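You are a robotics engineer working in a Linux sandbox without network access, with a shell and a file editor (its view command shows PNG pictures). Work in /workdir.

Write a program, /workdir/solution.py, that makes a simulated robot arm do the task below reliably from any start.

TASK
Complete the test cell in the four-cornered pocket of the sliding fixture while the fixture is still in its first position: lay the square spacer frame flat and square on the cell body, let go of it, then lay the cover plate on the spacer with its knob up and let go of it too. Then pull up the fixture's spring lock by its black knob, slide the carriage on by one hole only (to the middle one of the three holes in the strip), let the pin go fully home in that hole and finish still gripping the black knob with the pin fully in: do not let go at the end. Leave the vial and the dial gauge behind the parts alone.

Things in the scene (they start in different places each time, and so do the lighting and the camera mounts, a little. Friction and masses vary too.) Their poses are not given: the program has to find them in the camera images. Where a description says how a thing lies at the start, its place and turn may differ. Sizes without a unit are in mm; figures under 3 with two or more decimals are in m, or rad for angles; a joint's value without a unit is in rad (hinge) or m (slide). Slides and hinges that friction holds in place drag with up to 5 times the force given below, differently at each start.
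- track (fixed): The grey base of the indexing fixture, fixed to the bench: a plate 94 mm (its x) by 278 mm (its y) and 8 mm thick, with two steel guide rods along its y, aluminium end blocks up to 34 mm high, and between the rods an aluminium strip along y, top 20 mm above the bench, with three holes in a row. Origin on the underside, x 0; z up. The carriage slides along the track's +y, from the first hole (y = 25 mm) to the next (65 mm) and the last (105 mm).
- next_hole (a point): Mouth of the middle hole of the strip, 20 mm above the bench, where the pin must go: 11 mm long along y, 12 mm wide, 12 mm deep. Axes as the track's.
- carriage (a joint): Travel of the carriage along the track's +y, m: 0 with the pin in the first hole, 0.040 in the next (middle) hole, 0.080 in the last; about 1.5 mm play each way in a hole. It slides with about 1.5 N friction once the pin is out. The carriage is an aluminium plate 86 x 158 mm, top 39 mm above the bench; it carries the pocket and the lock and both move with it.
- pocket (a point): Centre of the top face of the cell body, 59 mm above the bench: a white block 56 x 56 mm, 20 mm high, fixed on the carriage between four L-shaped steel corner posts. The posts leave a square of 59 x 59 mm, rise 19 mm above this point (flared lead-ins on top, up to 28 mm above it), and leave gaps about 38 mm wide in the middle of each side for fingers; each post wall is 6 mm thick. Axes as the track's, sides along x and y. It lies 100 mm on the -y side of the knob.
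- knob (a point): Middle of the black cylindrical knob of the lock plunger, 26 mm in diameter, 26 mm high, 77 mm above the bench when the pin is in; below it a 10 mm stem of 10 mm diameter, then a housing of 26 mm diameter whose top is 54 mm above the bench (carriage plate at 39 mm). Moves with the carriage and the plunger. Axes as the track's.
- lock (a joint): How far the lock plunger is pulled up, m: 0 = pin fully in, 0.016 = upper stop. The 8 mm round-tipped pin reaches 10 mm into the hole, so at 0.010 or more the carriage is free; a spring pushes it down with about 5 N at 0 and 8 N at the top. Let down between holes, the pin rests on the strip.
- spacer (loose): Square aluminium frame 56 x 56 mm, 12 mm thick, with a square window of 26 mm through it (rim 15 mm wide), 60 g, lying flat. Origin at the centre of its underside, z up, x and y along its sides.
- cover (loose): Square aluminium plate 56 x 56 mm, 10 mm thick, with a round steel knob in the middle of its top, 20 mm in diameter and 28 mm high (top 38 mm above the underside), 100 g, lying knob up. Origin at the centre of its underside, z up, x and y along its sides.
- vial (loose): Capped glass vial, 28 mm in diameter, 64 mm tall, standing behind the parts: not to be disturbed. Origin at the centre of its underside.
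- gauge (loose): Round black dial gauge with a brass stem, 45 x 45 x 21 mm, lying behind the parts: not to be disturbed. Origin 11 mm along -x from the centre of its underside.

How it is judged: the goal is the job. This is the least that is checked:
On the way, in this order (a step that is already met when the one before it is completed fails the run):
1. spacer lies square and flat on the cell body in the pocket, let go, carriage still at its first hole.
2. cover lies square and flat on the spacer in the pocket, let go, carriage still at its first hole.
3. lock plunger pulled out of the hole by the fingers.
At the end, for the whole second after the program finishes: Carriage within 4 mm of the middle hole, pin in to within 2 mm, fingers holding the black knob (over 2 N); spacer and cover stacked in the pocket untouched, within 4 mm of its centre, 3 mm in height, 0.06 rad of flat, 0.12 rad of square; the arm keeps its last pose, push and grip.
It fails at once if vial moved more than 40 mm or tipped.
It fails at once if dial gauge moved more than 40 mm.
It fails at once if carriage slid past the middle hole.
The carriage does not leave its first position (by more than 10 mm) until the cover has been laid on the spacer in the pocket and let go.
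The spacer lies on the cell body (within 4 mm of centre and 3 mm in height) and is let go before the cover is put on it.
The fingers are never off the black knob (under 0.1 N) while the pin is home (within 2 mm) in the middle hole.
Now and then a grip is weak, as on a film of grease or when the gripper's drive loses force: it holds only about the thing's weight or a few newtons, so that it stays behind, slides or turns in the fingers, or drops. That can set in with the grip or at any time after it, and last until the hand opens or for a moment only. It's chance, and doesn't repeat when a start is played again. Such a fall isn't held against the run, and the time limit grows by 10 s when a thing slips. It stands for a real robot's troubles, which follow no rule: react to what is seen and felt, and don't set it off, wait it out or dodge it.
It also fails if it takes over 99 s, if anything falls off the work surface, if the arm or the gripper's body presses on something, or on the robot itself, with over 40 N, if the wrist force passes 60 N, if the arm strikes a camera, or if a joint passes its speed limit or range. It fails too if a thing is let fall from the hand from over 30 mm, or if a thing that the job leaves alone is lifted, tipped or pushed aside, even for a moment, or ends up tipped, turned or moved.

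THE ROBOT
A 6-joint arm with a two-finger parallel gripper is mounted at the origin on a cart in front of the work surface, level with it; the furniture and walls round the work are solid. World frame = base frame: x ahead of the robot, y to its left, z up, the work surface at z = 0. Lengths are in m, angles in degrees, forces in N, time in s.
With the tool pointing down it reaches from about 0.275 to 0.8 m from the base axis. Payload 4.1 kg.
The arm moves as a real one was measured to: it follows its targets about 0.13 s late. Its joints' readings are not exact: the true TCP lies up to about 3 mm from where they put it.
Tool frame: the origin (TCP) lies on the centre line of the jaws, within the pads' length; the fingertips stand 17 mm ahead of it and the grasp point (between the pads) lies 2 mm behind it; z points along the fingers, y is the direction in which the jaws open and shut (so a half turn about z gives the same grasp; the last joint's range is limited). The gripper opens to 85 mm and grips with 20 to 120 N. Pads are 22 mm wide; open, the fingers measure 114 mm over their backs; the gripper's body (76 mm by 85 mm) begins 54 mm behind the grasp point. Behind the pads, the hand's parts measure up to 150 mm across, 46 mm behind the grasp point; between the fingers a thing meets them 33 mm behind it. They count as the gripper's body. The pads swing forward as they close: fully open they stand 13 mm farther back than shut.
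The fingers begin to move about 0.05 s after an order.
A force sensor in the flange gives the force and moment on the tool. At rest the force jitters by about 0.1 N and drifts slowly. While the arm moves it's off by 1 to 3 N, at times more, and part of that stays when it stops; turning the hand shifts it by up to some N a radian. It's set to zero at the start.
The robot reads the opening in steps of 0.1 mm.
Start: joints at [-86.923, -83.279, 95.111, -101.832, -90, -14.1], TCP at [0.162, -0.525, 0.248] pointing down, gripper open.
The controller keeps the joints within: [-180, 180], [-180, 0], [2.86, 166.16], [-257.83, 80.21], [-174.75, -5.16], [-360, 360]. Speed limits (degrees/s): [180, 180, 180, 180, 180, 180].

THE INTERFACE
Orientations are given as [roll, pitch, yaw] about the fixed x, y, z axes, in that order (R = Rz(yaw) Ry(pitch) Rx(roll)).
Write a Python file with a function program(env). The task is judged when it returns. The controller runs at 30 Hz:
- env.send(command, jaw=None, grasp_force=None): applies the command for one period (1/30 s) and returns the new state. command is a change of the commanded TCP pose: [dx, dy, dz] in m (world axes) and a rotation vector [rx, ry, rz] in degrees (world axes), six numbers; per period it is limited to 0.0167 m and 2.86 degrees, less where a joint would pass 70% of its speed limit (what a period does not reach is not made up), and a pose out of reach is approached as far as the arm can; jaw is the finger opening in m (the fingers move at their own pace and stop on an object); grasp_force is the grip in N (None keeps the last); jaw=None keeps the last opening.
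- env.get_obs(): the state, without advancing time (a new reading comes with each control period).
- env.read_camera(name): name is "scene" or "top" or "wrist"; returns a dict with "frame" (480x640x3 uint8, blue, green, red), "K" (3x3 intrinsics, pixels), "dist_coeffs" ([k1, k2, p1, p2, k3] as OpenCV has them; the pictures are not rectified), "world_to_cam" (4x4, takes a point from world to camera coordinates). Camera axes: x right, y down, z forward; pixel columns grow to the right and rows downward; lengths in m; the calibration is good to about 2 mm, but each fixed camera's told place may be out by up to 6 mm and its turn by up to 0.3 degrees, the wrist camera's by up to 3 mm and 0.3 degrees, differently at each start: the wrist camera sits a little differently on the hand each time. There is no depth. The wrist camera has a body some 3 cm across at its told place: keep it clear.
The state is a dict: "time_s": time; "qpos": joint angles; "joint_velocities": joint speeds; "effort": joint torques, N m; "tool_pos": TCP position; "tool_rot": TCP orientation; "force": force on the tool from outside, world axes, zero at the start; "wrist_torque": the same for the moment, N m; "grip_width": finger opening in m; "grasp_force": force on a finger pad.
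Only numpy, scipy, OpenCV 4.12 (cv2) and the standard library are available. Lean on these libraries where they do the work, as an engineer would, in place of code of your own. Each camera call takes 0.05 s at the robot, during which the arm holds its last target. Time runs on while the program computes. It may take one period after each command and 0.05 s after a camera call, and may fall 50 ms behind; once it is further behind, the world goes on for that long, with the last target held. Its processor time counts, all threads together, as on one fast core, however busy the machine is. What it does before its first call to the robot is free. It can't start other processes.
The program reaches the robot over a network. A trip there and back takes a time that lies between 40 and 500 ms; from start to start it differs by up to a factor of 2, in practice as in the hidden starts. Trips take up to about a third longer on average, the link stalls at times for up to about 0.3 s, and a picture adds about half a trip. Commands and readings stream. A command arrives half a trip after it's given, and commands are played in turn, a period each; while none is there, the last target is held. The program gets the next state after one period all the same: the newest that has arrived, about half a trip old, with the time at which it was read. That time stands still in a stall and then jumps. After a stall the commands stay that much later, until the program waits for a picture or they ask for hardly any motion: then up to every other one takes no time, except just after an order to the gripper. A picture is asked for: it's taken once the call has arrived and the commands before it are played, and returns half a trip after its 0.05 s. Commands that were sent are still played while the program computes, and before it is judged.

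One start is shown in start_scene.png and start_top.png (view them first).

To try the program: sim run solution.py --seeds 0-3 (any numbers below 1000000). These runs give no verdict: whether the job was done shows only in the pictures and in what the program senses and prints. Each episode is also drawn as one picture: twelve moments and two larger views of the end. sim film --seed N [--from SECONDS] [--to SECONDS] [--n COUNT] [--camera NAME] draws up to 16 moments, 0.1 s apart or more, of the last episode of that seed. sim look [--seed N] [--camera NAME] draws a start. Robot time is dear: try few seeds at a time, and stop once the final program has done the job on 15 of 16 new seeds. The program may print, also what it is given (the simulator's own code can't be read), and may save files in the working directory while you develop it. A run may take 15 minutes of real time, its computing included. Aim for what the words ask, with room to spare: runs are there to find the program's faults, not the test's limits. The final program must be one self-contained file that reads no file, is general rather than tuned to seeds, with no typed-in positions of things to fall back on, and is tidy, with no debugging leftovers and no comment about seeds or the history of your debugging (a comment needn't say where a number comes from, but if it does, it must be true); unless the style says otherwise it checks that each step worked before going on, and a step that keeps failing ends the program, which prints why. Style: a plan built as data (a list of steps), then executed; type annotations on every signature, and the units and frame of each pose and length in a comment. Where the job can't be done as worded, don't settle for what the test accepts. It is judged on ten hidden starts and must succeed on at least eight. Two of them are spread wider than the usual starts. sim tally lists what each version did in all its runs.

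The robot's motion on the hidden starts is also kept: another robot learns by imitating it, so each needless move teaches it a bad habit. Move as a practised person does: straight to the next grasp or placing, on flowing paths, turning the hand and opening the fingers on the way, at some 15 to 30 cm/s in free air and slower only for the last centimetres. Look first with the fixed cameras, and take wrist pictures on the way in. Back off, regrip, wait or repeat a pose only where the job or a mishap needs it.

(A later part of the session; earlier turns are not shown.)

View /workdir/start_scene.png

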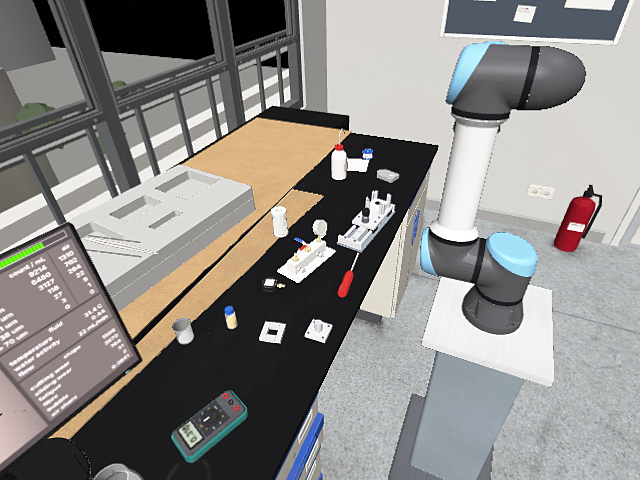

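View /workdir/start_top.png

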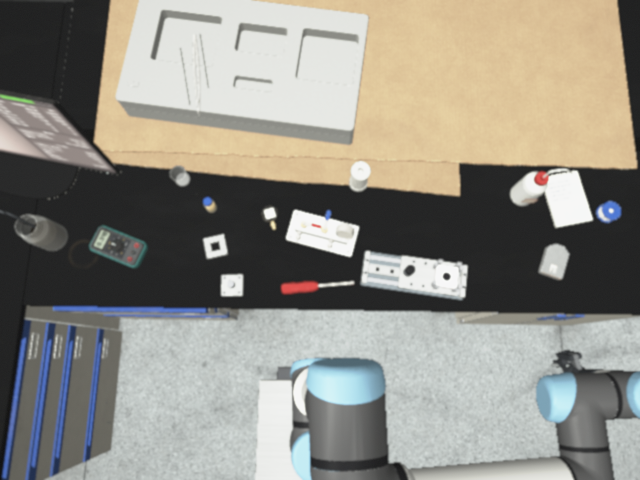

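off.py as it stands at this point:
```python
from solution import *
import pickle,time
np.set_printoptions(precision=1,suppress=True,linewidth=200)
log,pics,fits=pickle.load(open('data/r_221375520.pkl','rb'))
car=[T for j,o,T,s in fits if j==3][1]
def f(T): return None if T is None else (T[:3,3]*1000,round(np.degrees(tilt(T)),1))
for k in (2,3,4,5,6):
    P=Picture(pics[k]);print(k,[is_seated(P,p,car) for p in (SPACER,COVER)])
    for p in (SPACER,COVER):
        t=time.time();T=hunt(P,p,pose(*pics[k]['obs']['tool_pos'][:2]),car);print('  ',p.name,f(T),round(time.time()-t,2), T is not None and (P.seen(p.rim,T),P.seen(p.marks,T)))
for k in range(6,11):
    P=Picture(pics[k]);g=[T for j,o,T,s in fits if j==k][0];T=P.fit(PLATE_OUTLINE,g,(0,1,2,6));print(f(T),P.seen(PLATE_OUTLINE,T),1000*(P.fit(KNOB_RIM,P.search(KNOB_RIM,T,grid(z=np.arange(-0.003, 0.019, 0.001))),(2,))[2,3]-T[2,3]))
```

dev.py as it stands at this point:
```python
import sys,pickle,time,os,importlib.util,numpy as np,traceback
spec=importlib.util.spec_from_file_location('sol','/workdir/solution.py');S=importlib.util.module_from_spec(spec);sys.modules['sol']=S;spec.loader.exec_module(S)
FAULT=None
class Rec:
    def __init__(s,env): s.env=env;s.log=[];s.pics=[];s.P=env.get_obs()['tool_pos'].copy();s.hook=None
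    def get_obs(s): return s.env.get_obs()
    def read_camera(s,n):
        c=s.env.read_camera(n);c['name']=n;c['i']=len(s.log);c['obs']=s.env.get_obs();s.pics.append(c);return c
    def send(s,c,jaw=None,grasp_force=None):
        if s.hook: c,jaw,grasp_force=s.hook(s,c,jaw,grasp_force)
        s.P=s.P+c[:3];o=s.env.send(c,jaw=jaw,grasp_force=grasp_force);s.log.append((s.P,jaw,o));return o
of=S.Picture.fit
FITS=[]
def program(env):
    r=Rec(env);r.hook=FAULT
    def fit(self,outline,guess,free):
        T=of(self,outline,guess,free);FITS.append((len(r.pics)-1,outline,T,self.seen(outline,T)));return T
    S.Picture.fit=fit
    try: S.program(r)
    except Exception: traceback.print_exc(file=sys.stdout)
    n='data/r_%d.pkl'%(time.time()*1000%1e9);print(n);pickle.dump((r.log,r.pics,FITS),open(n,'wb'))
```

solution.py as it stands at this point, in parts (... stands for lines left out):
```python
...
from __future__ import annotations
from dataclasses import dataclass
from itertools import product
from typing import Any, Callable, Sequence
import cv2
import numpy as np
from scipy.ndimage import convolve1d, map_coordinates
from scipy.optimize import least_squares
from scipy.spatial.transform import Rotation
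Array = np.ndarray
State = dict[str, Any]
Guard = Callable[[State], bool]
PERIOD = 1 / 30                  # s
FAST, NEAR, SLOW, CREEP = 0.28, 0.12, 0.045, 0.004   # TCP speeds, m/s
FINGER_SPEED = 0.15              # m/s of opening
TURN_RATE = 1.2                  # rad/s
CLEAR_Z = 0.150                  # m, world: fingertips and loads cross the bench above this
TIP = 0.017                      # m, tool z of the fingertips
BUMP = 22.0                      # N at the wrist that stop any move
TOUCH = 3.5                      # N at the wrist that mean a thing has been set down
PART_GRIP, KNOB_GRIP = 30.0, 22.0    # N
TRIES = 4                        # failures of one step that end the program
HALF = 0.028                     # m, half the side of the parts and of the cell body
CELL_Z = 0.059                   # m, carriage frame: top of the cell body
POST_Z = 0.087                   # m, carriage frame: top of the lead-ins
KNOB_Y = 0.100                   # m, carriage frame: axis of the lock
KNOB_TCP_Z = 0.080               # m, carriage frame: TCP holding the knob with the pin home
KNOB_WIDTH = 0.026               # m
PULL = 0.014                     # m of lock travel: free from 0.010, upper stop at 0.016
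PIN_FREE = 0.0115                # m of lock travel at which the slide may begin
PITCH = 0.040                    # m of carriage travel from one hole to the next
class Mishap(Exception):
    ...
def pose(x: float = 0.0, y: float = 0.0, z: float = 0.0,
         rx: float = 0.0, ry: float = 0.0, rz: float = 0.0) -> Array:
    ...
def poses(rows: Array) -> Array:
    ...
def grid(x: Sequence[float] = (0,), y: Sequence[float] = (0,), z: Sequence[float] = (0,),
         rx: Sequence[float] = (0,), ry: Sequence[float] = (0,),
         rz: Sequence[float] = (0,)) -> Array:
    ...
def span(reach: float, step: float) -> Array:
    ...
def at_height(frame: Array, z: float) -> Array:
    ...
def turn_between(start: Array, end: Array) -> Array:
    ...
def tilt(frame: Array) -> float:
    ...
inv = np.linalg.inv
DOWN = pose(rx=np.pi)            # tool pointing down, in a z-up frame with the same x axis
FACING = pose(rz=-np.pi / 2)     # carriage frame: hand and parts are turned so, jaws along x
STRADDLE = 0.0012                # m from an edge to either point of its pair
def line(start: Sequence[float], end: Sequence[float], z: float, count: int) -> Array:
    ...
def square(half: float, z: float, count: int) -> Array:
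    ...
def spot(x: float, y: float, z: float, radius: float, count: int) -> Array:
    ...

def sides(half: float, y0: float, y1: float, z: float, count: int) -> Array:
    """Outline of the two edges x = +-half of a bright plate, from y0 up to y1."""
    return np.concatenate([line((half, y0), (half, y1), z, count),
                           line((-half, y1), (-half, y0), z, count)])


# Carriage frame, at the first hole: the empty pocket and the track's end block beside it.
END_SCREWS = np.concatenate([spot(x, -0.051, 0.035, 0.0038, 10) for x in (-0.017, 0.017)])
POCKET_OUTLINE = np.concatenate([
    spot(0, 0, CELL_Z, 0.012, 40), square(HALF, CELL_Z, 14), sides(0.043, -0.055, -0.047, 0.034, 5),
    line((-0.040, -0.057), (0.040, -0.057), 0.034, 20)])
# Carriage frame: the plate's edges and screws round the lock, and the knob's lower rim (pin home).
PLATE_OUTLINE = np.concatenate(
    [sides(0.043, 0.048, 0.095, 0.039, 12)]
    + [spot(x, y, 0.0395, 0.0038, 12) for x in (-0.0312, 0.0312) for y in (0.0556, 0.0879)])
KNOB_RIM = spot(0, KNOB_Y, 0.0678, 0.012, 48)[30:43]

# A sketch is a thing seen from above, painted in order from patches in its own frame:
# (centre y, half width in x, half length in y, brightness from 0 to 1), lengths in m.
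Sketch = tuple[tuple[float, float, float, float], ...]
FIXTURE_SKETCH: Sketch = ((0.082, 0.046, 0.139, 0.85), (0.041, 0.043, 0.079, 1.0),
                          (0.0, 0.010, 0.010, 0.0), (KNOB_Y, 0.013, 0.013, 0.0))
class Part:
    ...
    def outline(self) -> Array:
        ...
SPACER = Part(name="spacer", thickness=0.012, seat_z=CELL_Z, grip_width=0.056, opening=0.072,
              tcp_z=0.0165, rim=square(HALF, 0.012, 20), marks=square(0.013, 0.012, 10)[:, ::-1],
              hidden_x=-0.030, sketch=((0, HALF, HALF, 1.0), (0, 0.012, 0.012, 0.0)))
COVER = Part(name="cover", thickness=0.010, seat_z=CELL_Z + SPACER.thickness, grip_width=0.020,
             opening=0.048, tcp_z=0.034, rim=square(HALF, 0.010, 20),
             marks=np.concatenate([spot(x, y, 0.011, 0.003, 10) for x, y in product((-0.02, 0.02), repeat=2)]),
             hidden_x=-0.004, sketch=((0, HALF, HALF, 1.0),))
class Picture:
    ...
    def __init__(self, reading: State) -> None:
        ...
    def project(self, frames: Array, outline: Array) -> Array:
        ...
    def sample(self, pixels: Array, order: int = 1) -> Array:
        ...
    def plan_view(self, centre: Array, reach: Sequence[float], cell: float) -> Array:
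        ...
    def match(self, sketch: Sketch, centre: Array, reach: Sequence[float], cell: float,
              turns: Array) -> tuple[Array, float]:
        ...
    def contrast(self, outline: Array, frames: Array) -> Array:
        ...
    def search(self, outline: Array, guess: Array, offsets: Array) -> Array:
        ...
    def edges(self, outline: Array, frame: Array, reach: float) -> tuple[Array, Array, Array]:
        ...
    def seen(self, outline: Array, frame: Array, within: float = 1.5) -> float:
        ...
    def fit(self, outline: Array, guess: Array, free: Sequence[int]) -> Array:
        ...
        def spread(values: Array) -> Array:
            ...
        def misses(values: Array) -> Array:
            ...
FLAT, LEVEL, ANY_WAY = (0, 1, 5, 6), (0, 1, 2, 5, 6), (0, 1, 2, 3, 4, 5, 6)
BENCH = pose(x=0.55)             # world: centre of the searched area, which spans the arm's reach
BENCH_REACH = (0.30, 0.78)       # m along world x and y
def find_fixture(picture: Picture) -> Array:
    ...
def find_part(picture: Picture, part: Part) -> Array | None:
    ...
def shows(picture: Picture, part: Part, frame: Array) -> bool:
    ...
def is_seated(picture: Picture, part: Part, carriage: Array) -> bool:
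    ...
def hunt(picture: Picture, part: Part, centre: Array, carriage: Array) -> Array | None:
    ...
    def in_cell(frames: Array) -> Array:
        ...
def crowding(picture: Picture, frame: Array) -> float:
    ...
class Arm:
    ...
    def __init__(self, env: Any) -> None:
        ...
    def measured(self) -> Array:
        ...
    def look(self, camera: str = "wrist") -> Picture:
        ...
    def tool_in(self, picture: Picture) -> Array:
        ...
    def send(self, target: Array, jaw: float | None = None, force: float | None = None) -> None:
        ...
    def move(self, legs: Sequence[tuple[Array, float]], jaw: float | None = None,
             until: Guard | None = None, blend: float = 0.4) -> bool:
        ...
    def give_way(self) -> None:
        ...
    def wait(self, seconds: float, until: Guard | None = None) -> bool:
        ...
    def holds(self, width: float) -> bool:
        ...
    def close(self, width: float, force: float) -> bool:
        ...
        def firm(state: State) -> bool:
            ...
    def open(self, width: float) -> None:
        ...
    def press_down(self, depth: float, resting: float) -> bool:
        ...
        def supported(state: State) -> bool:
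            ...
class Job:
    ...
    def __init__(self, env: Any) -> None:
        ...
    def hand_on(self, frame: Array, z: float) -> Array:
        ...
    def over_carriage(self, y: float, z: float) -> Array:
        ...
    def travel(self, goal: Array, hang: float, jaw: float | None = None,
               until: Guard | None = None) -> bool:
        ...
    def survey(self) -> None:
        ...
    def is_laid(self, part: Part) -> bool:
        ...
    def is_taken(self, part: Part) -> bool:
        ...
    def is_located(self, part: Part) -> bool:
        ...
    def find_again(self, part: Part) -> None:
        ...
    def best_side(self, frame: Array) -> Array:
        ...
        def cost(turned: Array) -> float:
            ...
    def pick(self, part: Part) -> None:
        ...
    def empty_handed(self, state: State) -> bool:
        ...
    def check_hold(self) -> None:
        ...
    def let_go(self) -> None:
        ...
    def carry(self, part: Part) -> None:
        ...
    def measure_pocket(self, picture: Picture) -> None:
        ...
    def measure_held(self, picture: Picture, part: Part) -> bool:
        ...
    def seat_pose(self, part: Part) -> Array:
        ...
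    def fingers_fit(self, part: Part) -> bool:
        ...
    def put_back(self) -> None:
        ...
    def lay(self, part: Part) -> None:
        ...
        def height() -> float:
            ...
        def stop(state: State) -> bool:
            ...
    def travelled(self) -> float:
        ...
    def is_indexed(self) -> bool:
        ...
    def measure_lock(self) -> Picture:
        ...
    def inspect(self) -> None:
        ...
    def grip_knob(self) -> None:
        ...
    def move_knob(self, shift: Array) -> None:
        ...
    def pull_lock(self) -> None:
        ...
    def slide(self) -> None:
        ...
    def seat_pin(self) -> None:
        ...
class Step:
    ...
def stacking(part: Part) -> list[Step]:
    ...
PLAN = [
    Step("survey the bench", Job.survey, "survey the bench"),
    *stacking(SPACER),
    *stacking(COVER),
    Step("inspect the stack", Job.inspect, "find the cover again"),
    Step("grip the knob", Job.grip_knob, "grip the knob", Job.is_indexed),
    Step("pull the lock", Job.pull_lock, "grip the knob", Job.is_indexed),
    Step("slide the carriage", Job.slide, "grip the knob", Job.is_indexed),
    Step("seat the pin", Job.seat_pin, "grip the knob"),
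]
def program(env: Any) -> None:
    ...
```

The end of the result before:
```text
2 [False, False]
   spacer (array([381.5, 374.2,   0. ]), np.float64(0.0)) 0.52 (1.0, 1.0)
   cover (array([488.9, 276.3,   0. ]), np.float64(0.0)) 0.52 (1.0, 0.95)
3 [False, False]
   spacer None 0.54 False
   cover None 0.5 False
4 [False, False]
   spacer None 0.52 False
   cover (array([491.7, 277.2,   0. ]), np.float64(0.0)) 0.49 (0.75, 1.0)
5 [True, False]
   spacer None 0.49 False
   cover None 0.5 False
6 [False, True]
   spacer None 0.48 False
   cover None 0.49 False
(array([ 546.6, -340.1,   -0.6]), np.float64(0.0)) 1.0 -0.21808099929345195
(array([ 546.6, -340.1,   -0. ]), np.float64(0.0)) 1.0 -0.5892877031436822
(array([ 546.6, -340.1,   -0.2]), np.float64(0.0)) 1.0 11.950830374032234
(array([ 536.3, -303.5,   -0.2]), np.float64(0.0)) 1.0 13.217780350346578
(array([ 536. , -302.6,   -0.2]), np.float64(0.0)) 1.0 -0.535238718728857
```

```bash
cd /workdir; sed -i 's/KNOB_Y, 0.0678/KNOB_Y, 0.0673/' solution.py; sim run dev.py --seeds 2-5
```

```text
seed 2: ran (49.74 s, 2.75 s of it while the program computed)
  peaks (forces smoothed over 0.04 s; joint_speed as a share of its limit): {'wrist_N': 27.73, 'joint_speed': 0.31}
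  printed:
      0.4 s  survey the bench: done
      6.3 s  pick up the spacer: done
     10.6 s  carry the spacer: done
    DBG land 0.0031750460135741426
     12.3 s  lay the spacer: the spacer was not felt to land on its seat
     16.5 s  find the spacer again: done
     20.3 s  pick up the spacer: the spacer is not where it was expected
     25.8 s  find the spacer again: done
     29.6 s  pick up the spacer: the spacer is not where it was expected
     35.1 s  find the spacer again: done
     38.9 s  pick up the spacer: the spacer is not where it was expected
     44.5 s  find the spacer again: done
     48.3 s  pick up the spacer: the spacer is not where it was expected
    Giving up: 'pick up the spacer' failed 4 times, last because the spacer is not where it was expected.
    data/r_221594782.pkl
seed 3: ran (31.27 s, 0.11 s of it while the program computed)
  peaks (forces smoothed over 0.04 s; joint_speed as a share of its limit): {'wrist_N': 25.98, 'joint_speed': 0.25}
  printed:
      0.6 s  survey the bench: done
      6.5 s  pick up the spacer: done
     10.7 s  carry the spacer: done
    DBG land 0.0029691298589389625
     12.6 s  lay the spacer: done
     17.6 s  pick up the cover: done
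     21.2 s  carry the cover: done
    DBG land 0.002776447751956554
     22.8 s  lay the cover: done
    DBG lock 2.1 0.2 [ 0.2 -0.7 -1.1]
     24.2 s  inspect the stack: done
     25.4 s  grip the knob: done
    DBG lock 1.9 13.0 [ 2.6 -2.8 -8.8]
     26.5 s  pull the lock: done
    DBG lock 39.1 13.6 [ 4.3 -8.9 -8. ]
     28.1 s  slide the carriage: done
    DBG lock 39.4 -0.0 [-5.6  0.6 17.2]
     29.9 s  seat the pin: done
    Finished: carriage at 39.4 mm, pin -0.0 mm out, grip 27 N.
    data/r_221582755.pkl
seed 4: stopped at 32.30 s: the arm or the gripper's body pressed on something with over 40 N (gripper body on eps_block_c1) (32.3 s, 0.72 s of it while the program computed)
  peaks (forces smoothed over 0.04 s; joint_speed as a share of its limit): {'wrist_N': 32.99, 'joint_speed': 0.31}
  printed:
      0.5 s  survey the bench: done
      5.9 s  pick up the spacer: done
      9.5 s  carry the spacer: done
    DBG land -0.0030672665766696278
     12.7 s  lay the spacer: the spacer was not felt to land on its seat
     14.3 s  find the spacer again: done
     18.4 s  pick up the cover: done
     21.6 s  carry the cover: done
    DBG land -0.003079776684833002
     24.6 s  lay the cover: the cover was not felt to land on its seat
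     29.0 s  find the cover again: done
seed 5: ran (30.47 s, 0.11 s of it while the program computed)
  peaks (forces smoothed over 0.04 s; joint_speed as a share of its limit): {'wrist_N': 12.21, 'joint_speed': 0.39}
  printed:
      0.4 s  survey the bench: done
      5.5 s  pick up the spacer: done
      9.1 s  carry the spacer: done
    DBG land 0.00034374018757936387
     11.1 s  lay the spacer: done
     16.7 s  pick up the cover: done
     20.9 s  carry the cover: done
    DBG land 0.0006900877658592985
     22.7 s  lay the cover: done
    DBG lock 0.6 0.3 [ 1.  -0.8  0.3]
     23.9 s  inspect the stack: done
     25.1 s  grip the knob: done
    DBG lock 0.5 13.0 [ 3.9 -3.  -8.2]
     26.1 s  pull the lock: done
    DBG lock 39.3 13.4 [ 4.2 -7.2 -7.6]
     27.6 s  slide the carriage: done
    DBG lock 39.5 -0.0 [-3.3 -0.1 11.4]
     29.1 s  seat the pin: done
    Finished: carriage at 39.5 mm, pin -0.0 mm out, grip 26 N.
    data/r_221581813.pkl
seed 2 drawn, picture: /workdir/pics/film_8_2.png
seed 3 drawn, picture: /workdir/pics/film_8_3.png
seed 4 drawn, picture: /workdir/pics/film_8_4.png
seed 5 drawn, picture: /workdir/pics/film_8_5.png
4 run
```

```bash
cd /workdir; python3 - <<'E'
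d=open('dev.py').read()
d=d.replace("    n='data/r_","    finally: n='data/r_")
open('dev.py','w').write(d)
E
ls -t data | head -5; python3 show.py data/r_221594782.pkl; python3 -c "
import cv2;i=cv2.imread('m.png');cv2.imwrite('m2.png',i[:640])"; python3 show.py data/r_221582755.pkl
```

View /workdir/m2.png

View /workdir/m.png

View /workdir/pics/film_8_4.png

```text
r_221594782.pkl
r_221582755.pkl
r_221581813.pkl
r_221375520.pkl
r_221303281.pkl
```

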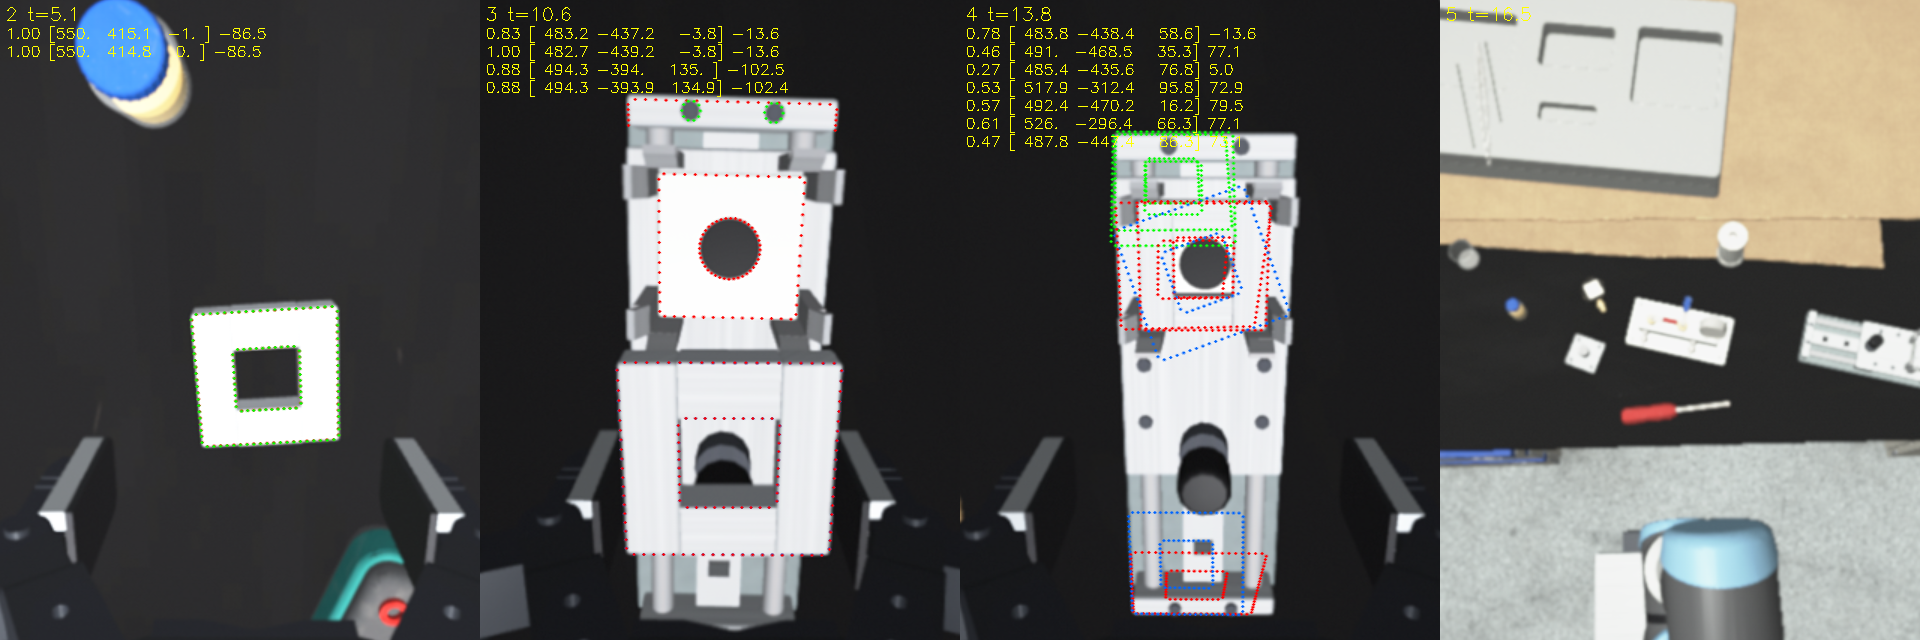

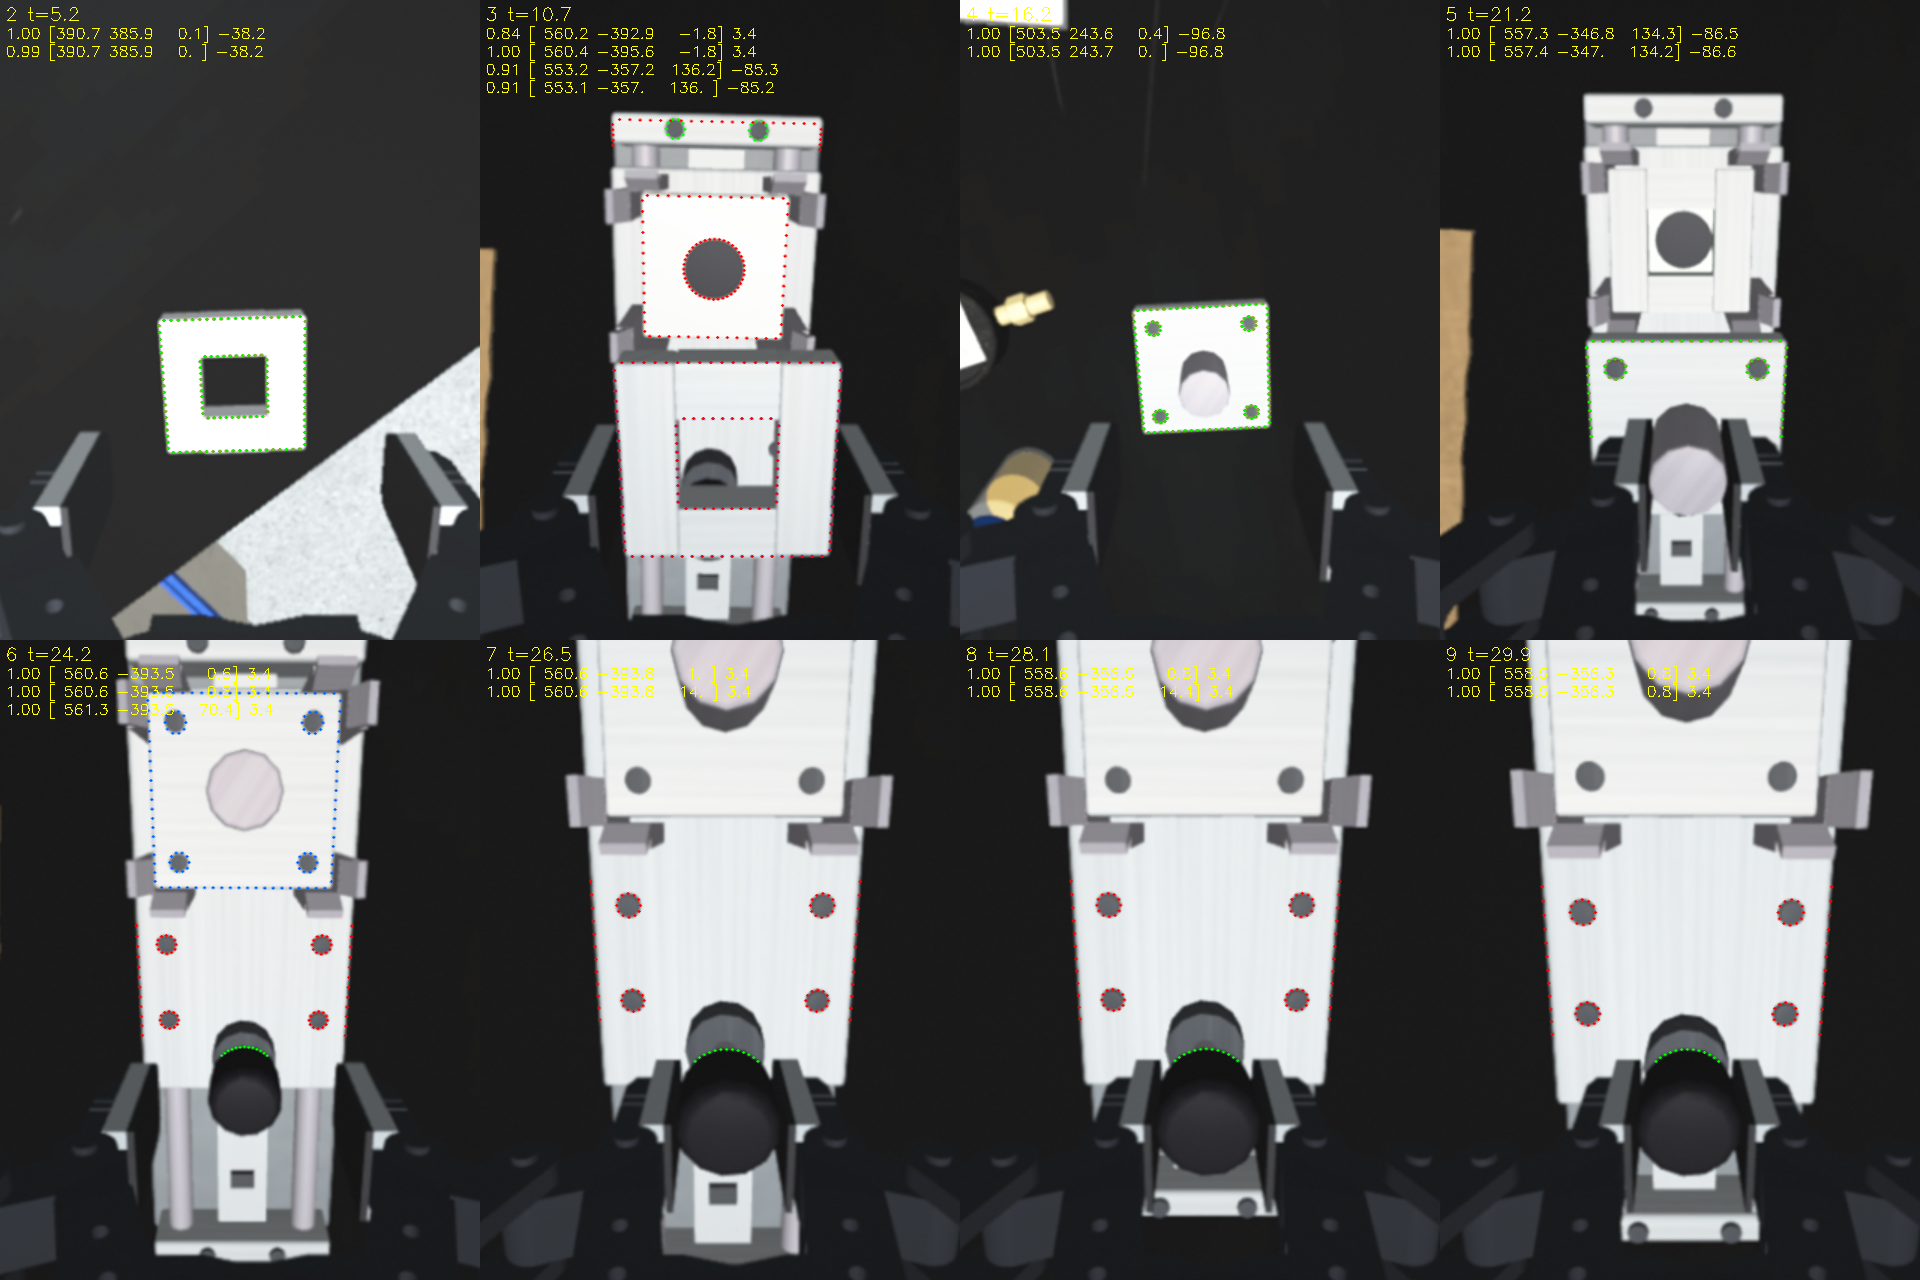

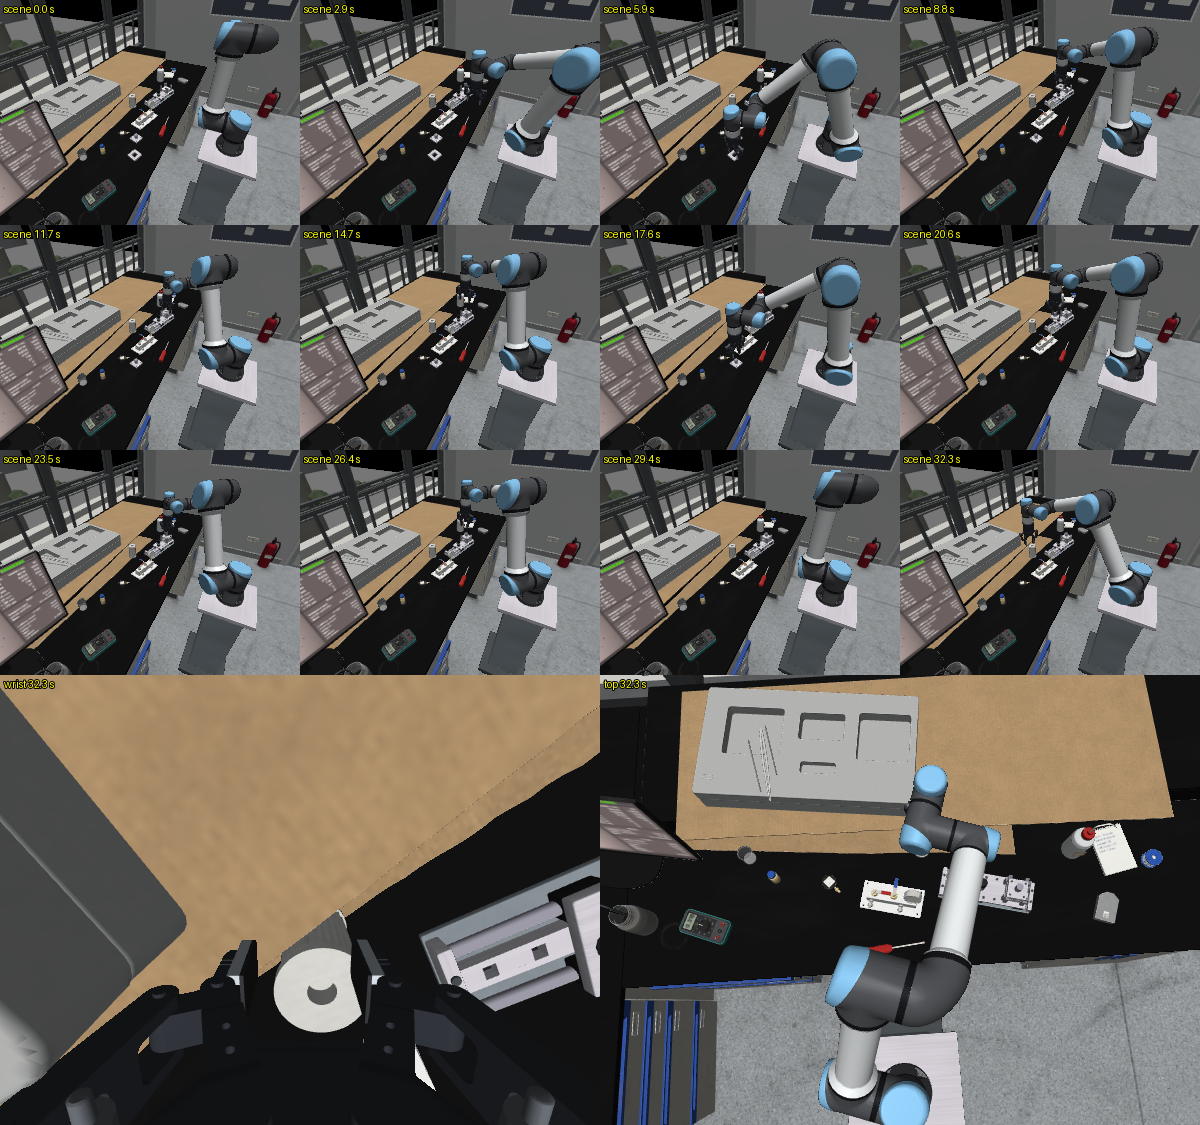

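```bash
cd /workdir; python3 - <<'E'
s=open('solution.py').read()
def rep(a,b):
    global s
    assert s.count(a)==1,(a,s.count(a)); s=s.replace(a,b)
a=s.index("# Carriage frame, at the first hole");b=s.index("# Carriage frame: the plate's")
s=s[:a]+'''# Carriage frame: the cell body's dark disc and its corners, where the posts set it off.
CELL_OUTLINE = np.concatenate([spot(0, 0, CELL_Z, 0.012, 32)] + [
    line((HALF, y), (HALF, y + 0.005), CELL_Z, 5) @ pose(rz=k * np.pi / 2)[:3, :3].T
    for k in range(4) for y in (-0.026, 0.021)])
# Carriage frame at travel 0: the screws and the outer edge of the track's end block.
BLOCK_OUTLINE = np.concatenate([spot(x, -0.051, 0.035, 0.0038, 12) for x in (-0.017, 0.017)]
                               + [line((-0.040, -0.057), (0.040, -0.057), 0.034, 24)])
'''+s[b:]
open('solution.py','w').write(s)
E
cat > off.py <<'E'
from solution import *
import pickle,time,glob
np.set_printoptions(precision=2,suppress=True,linewidth=200)
def f(T): return (T[:3,3]*1000,round(float(np.degrees(np.arctan2(T[1,0],T[0,0]))),2))
for fn in sorted(glob.glob('data/r_*')):
    log,pics,fits=pickle.load(open(fn,'rb'))
    P=Picture(pics[3]);tops=Picture(pics[1]);car=find_fixture(tops)
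    g=P.search(np.concatenate([CELL_OUTLINE,BLOCK_OUTLINE]),car,grid(span(0.022, 0.002), span(0.022, 0.002), rz=span(0.04, 0.04)))
    C=P.fit(CELL_OUTLINE,g,LEVEL);B=P.fit(BLOCK_OUTLINE,P.search(BLOCK_OUTLINE,C,grid(y=span(.003,.001))),LEVEL)
    Bf=P.fit(BLOCK_OUTLINE,P.search(BLOCK_OUTLINE,C,grid(y=span(.003,.001))),FLAT)
    H=[T for j,o,T,s in fits if j==3 and T[2,3]>.1][0];H=P.fit(SPACER.outline,H,LEVEL)
    o=pics[0]['obs'];t0=pose(*o['tool_pos'],*Rotation.from_euler('xyz',o['tool_rot'],degrees=True).as_rotvec());mount=inv(t0)@inv(pics[0]['world_to_cam'])
    held=inv(P.camera@inv(mount))@H
    i0=pics[3]['i'];f0=log[i0][2]['force'][2]
    zc=[(o['tool_pos'][2]) for _,_,o in log[i0:] if o['force'][2]>f0+3.5 and o['tool_pos'][2]<.085][0]
    print(fn,'cell',f(C),round(P.seen(CELL_OUTLINE,C),2),'block',f(B),f(Bf),'q %.2f'%(1000*(inv(Bf)@C)[1,3]),'\n    held',held[:3,3]*1000,'true z %.2f'%(1000*(zc-held[2,3]-.059)),'naive err %.2f'%(1000*(zc-.0165-.059)))
    pl=[T for j,o,T,s in fits if len(o)==len(PLATE_OUTLINE) and j>5]
    if pl:
        k=6;Q=Picture(pics[k]);print('    plate',f(Q.fit(PLATE_OUTLINE,pl[0],LEVEL)))
    for c in pics:
      if c['name']=='top':
        T=Picture(c)
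        for p in (SPACER,COVER):
            fr,sc=T.match(p.sketch,BENCH@pose(z=p.thickness),BENCH_REACH,.003,np.arange(9)*np.pi/18);fr=T.fit(p.rim,fr@pose(z=-p.thickness),FLAT)
            print('      ',p.name,round(sc,2),f(fr),T.seen(p.rim,fr,.5),T.seen(p.marks,fr))
E
OMP_NUM_THREADS=1 python3 off.py
```

```text
data/r_221303281.pkl cell (array([ 481.78, -458.85,   -1.53]), -15.95) 1.0 block (array([ 481.77, -459.56,    0.7 ]), -16.09) (array([ 481.67, -459.79,   -1.53]), -16.07) q 0.93 
    held [ 1.06  0.29 15.71] true z 0.94 naive err 0.14
       spacer 0.87 (array([527.81, 413.5 ,   0.  ]), 83.51) 0.0 1.0
       cover 0.91 (array([499.18, 160.84,   0.  ]), 45.58) 0.0 0.0
data/r_221375520.pkl cell (array([ 546.27, -339.74,   -1.58]), 15.96) 0.86 block (array([ 546.47, -340.34,    0.51]), 15.98) (array([ 546.58, -340.63,   -1.58]), 15.99) q 0.94 
    held [-0.14 -2.69 17.06] true z -0.16 naive err 0.40
    plate (array([ 546.67, -340.05,   -0.6 ]), 16.05)
       spacer 0.93 (array([382.19, 377.33,   0.  ]), 11.56) 0.0 1.0
       cover 0.93 (array([488.36, 278.23,   0.  ]), 42.38) 0.0375 1.0
data/r_221581813.pkl cell (array([ 500.9 , -450.57,   -2.56]), -6.96) 0.86 block (array([ 500.88, -451.3 ,   -0.65]), -7.02) (array([ 500.88, -451.55,   -2.56]), -7.02) q 0.97 
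    held [-0.62  0.13 18.8 ] true z -1.68 naive err 0.63
    plate (array([ 500.95, -450.93,   -1.86]), -6.96)
       spacer 0.92 (array([444.06, 196.35,   0.  ]), 43.13) 0.1 1.0
       cover 0.94 (array([390.45, 376.19,   0.  ]), 47.16) 0.0 0.95
data/r_221582755.pkl cell (array([ 560.24, -393.07,   -0.66]), 3.34) 1.0 block (array([ 560.46, -395.24,    1.62]), 3.36) (array([ 560.44, -395.44,   -0.66]), 3.37) q 2.37 
    held [ 0.59 -0.56 15.56] true z 1.13 naive err 0.20
    plate (array([ 560.55, -393.51,    0.56]), 3.39)
       spacer 0.91 (array([392.61, 377.93,   0.  ]), 51.28) 0.0 1.0
       cover 0.92 (array([503.25, 235.73,   0.  ]), 82.49) 0.0 0.6
data/r_221594782.pkl cell (array([ 483.17, -437.27,   -2.81]), -13.7) 1.0 block (array([ 482.87, -438.62,   -0.34]), -13.65) (array([ 482.79, -438.92,   -2.81]), -13.66) q 1.69 
    held [ 0.01 -0.21 16.95] true z -0.67 naive err -0.21
       spacer 0.91 (array([557.58, 411.82,   0.  ]), 3.21) 0.0125 1.0
       cover 0.93 (array([516.18, 178.58,   0.  ]), 68.35) 0.0125 0.925
       spacer 0.82 (array([515.76, 178.29,   0.  ]), 68.33) 0.0125 0.075
       cover 0.93 (array([516.18, 178.57,   0.  ]), 68.33) 0.0125 0.9
       spacer 0.82 (array([515.75, 178.29,   0.  ]), 68.39) 0.0125 0.075
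       cover 0.93 (array([516.18, 178.58,   0.  ]), 68.37) 0.0125 0.925
       spacer 0.82 (array([515.76, 178.29,   0.  ]), 68.35) 0.0125 0.075
       cover 0.93 (array([516.19, 178.57,   0.  ]), 68.33) 0.0125 0.9
       spacer 0.82 (array([515.75, 178.29,   0.  ]), 68.36) 0.0125 0.075
       cover 0.93 (array([516.18, 178.57,   0.  ]), 68.36) 0.0125 0.9
```

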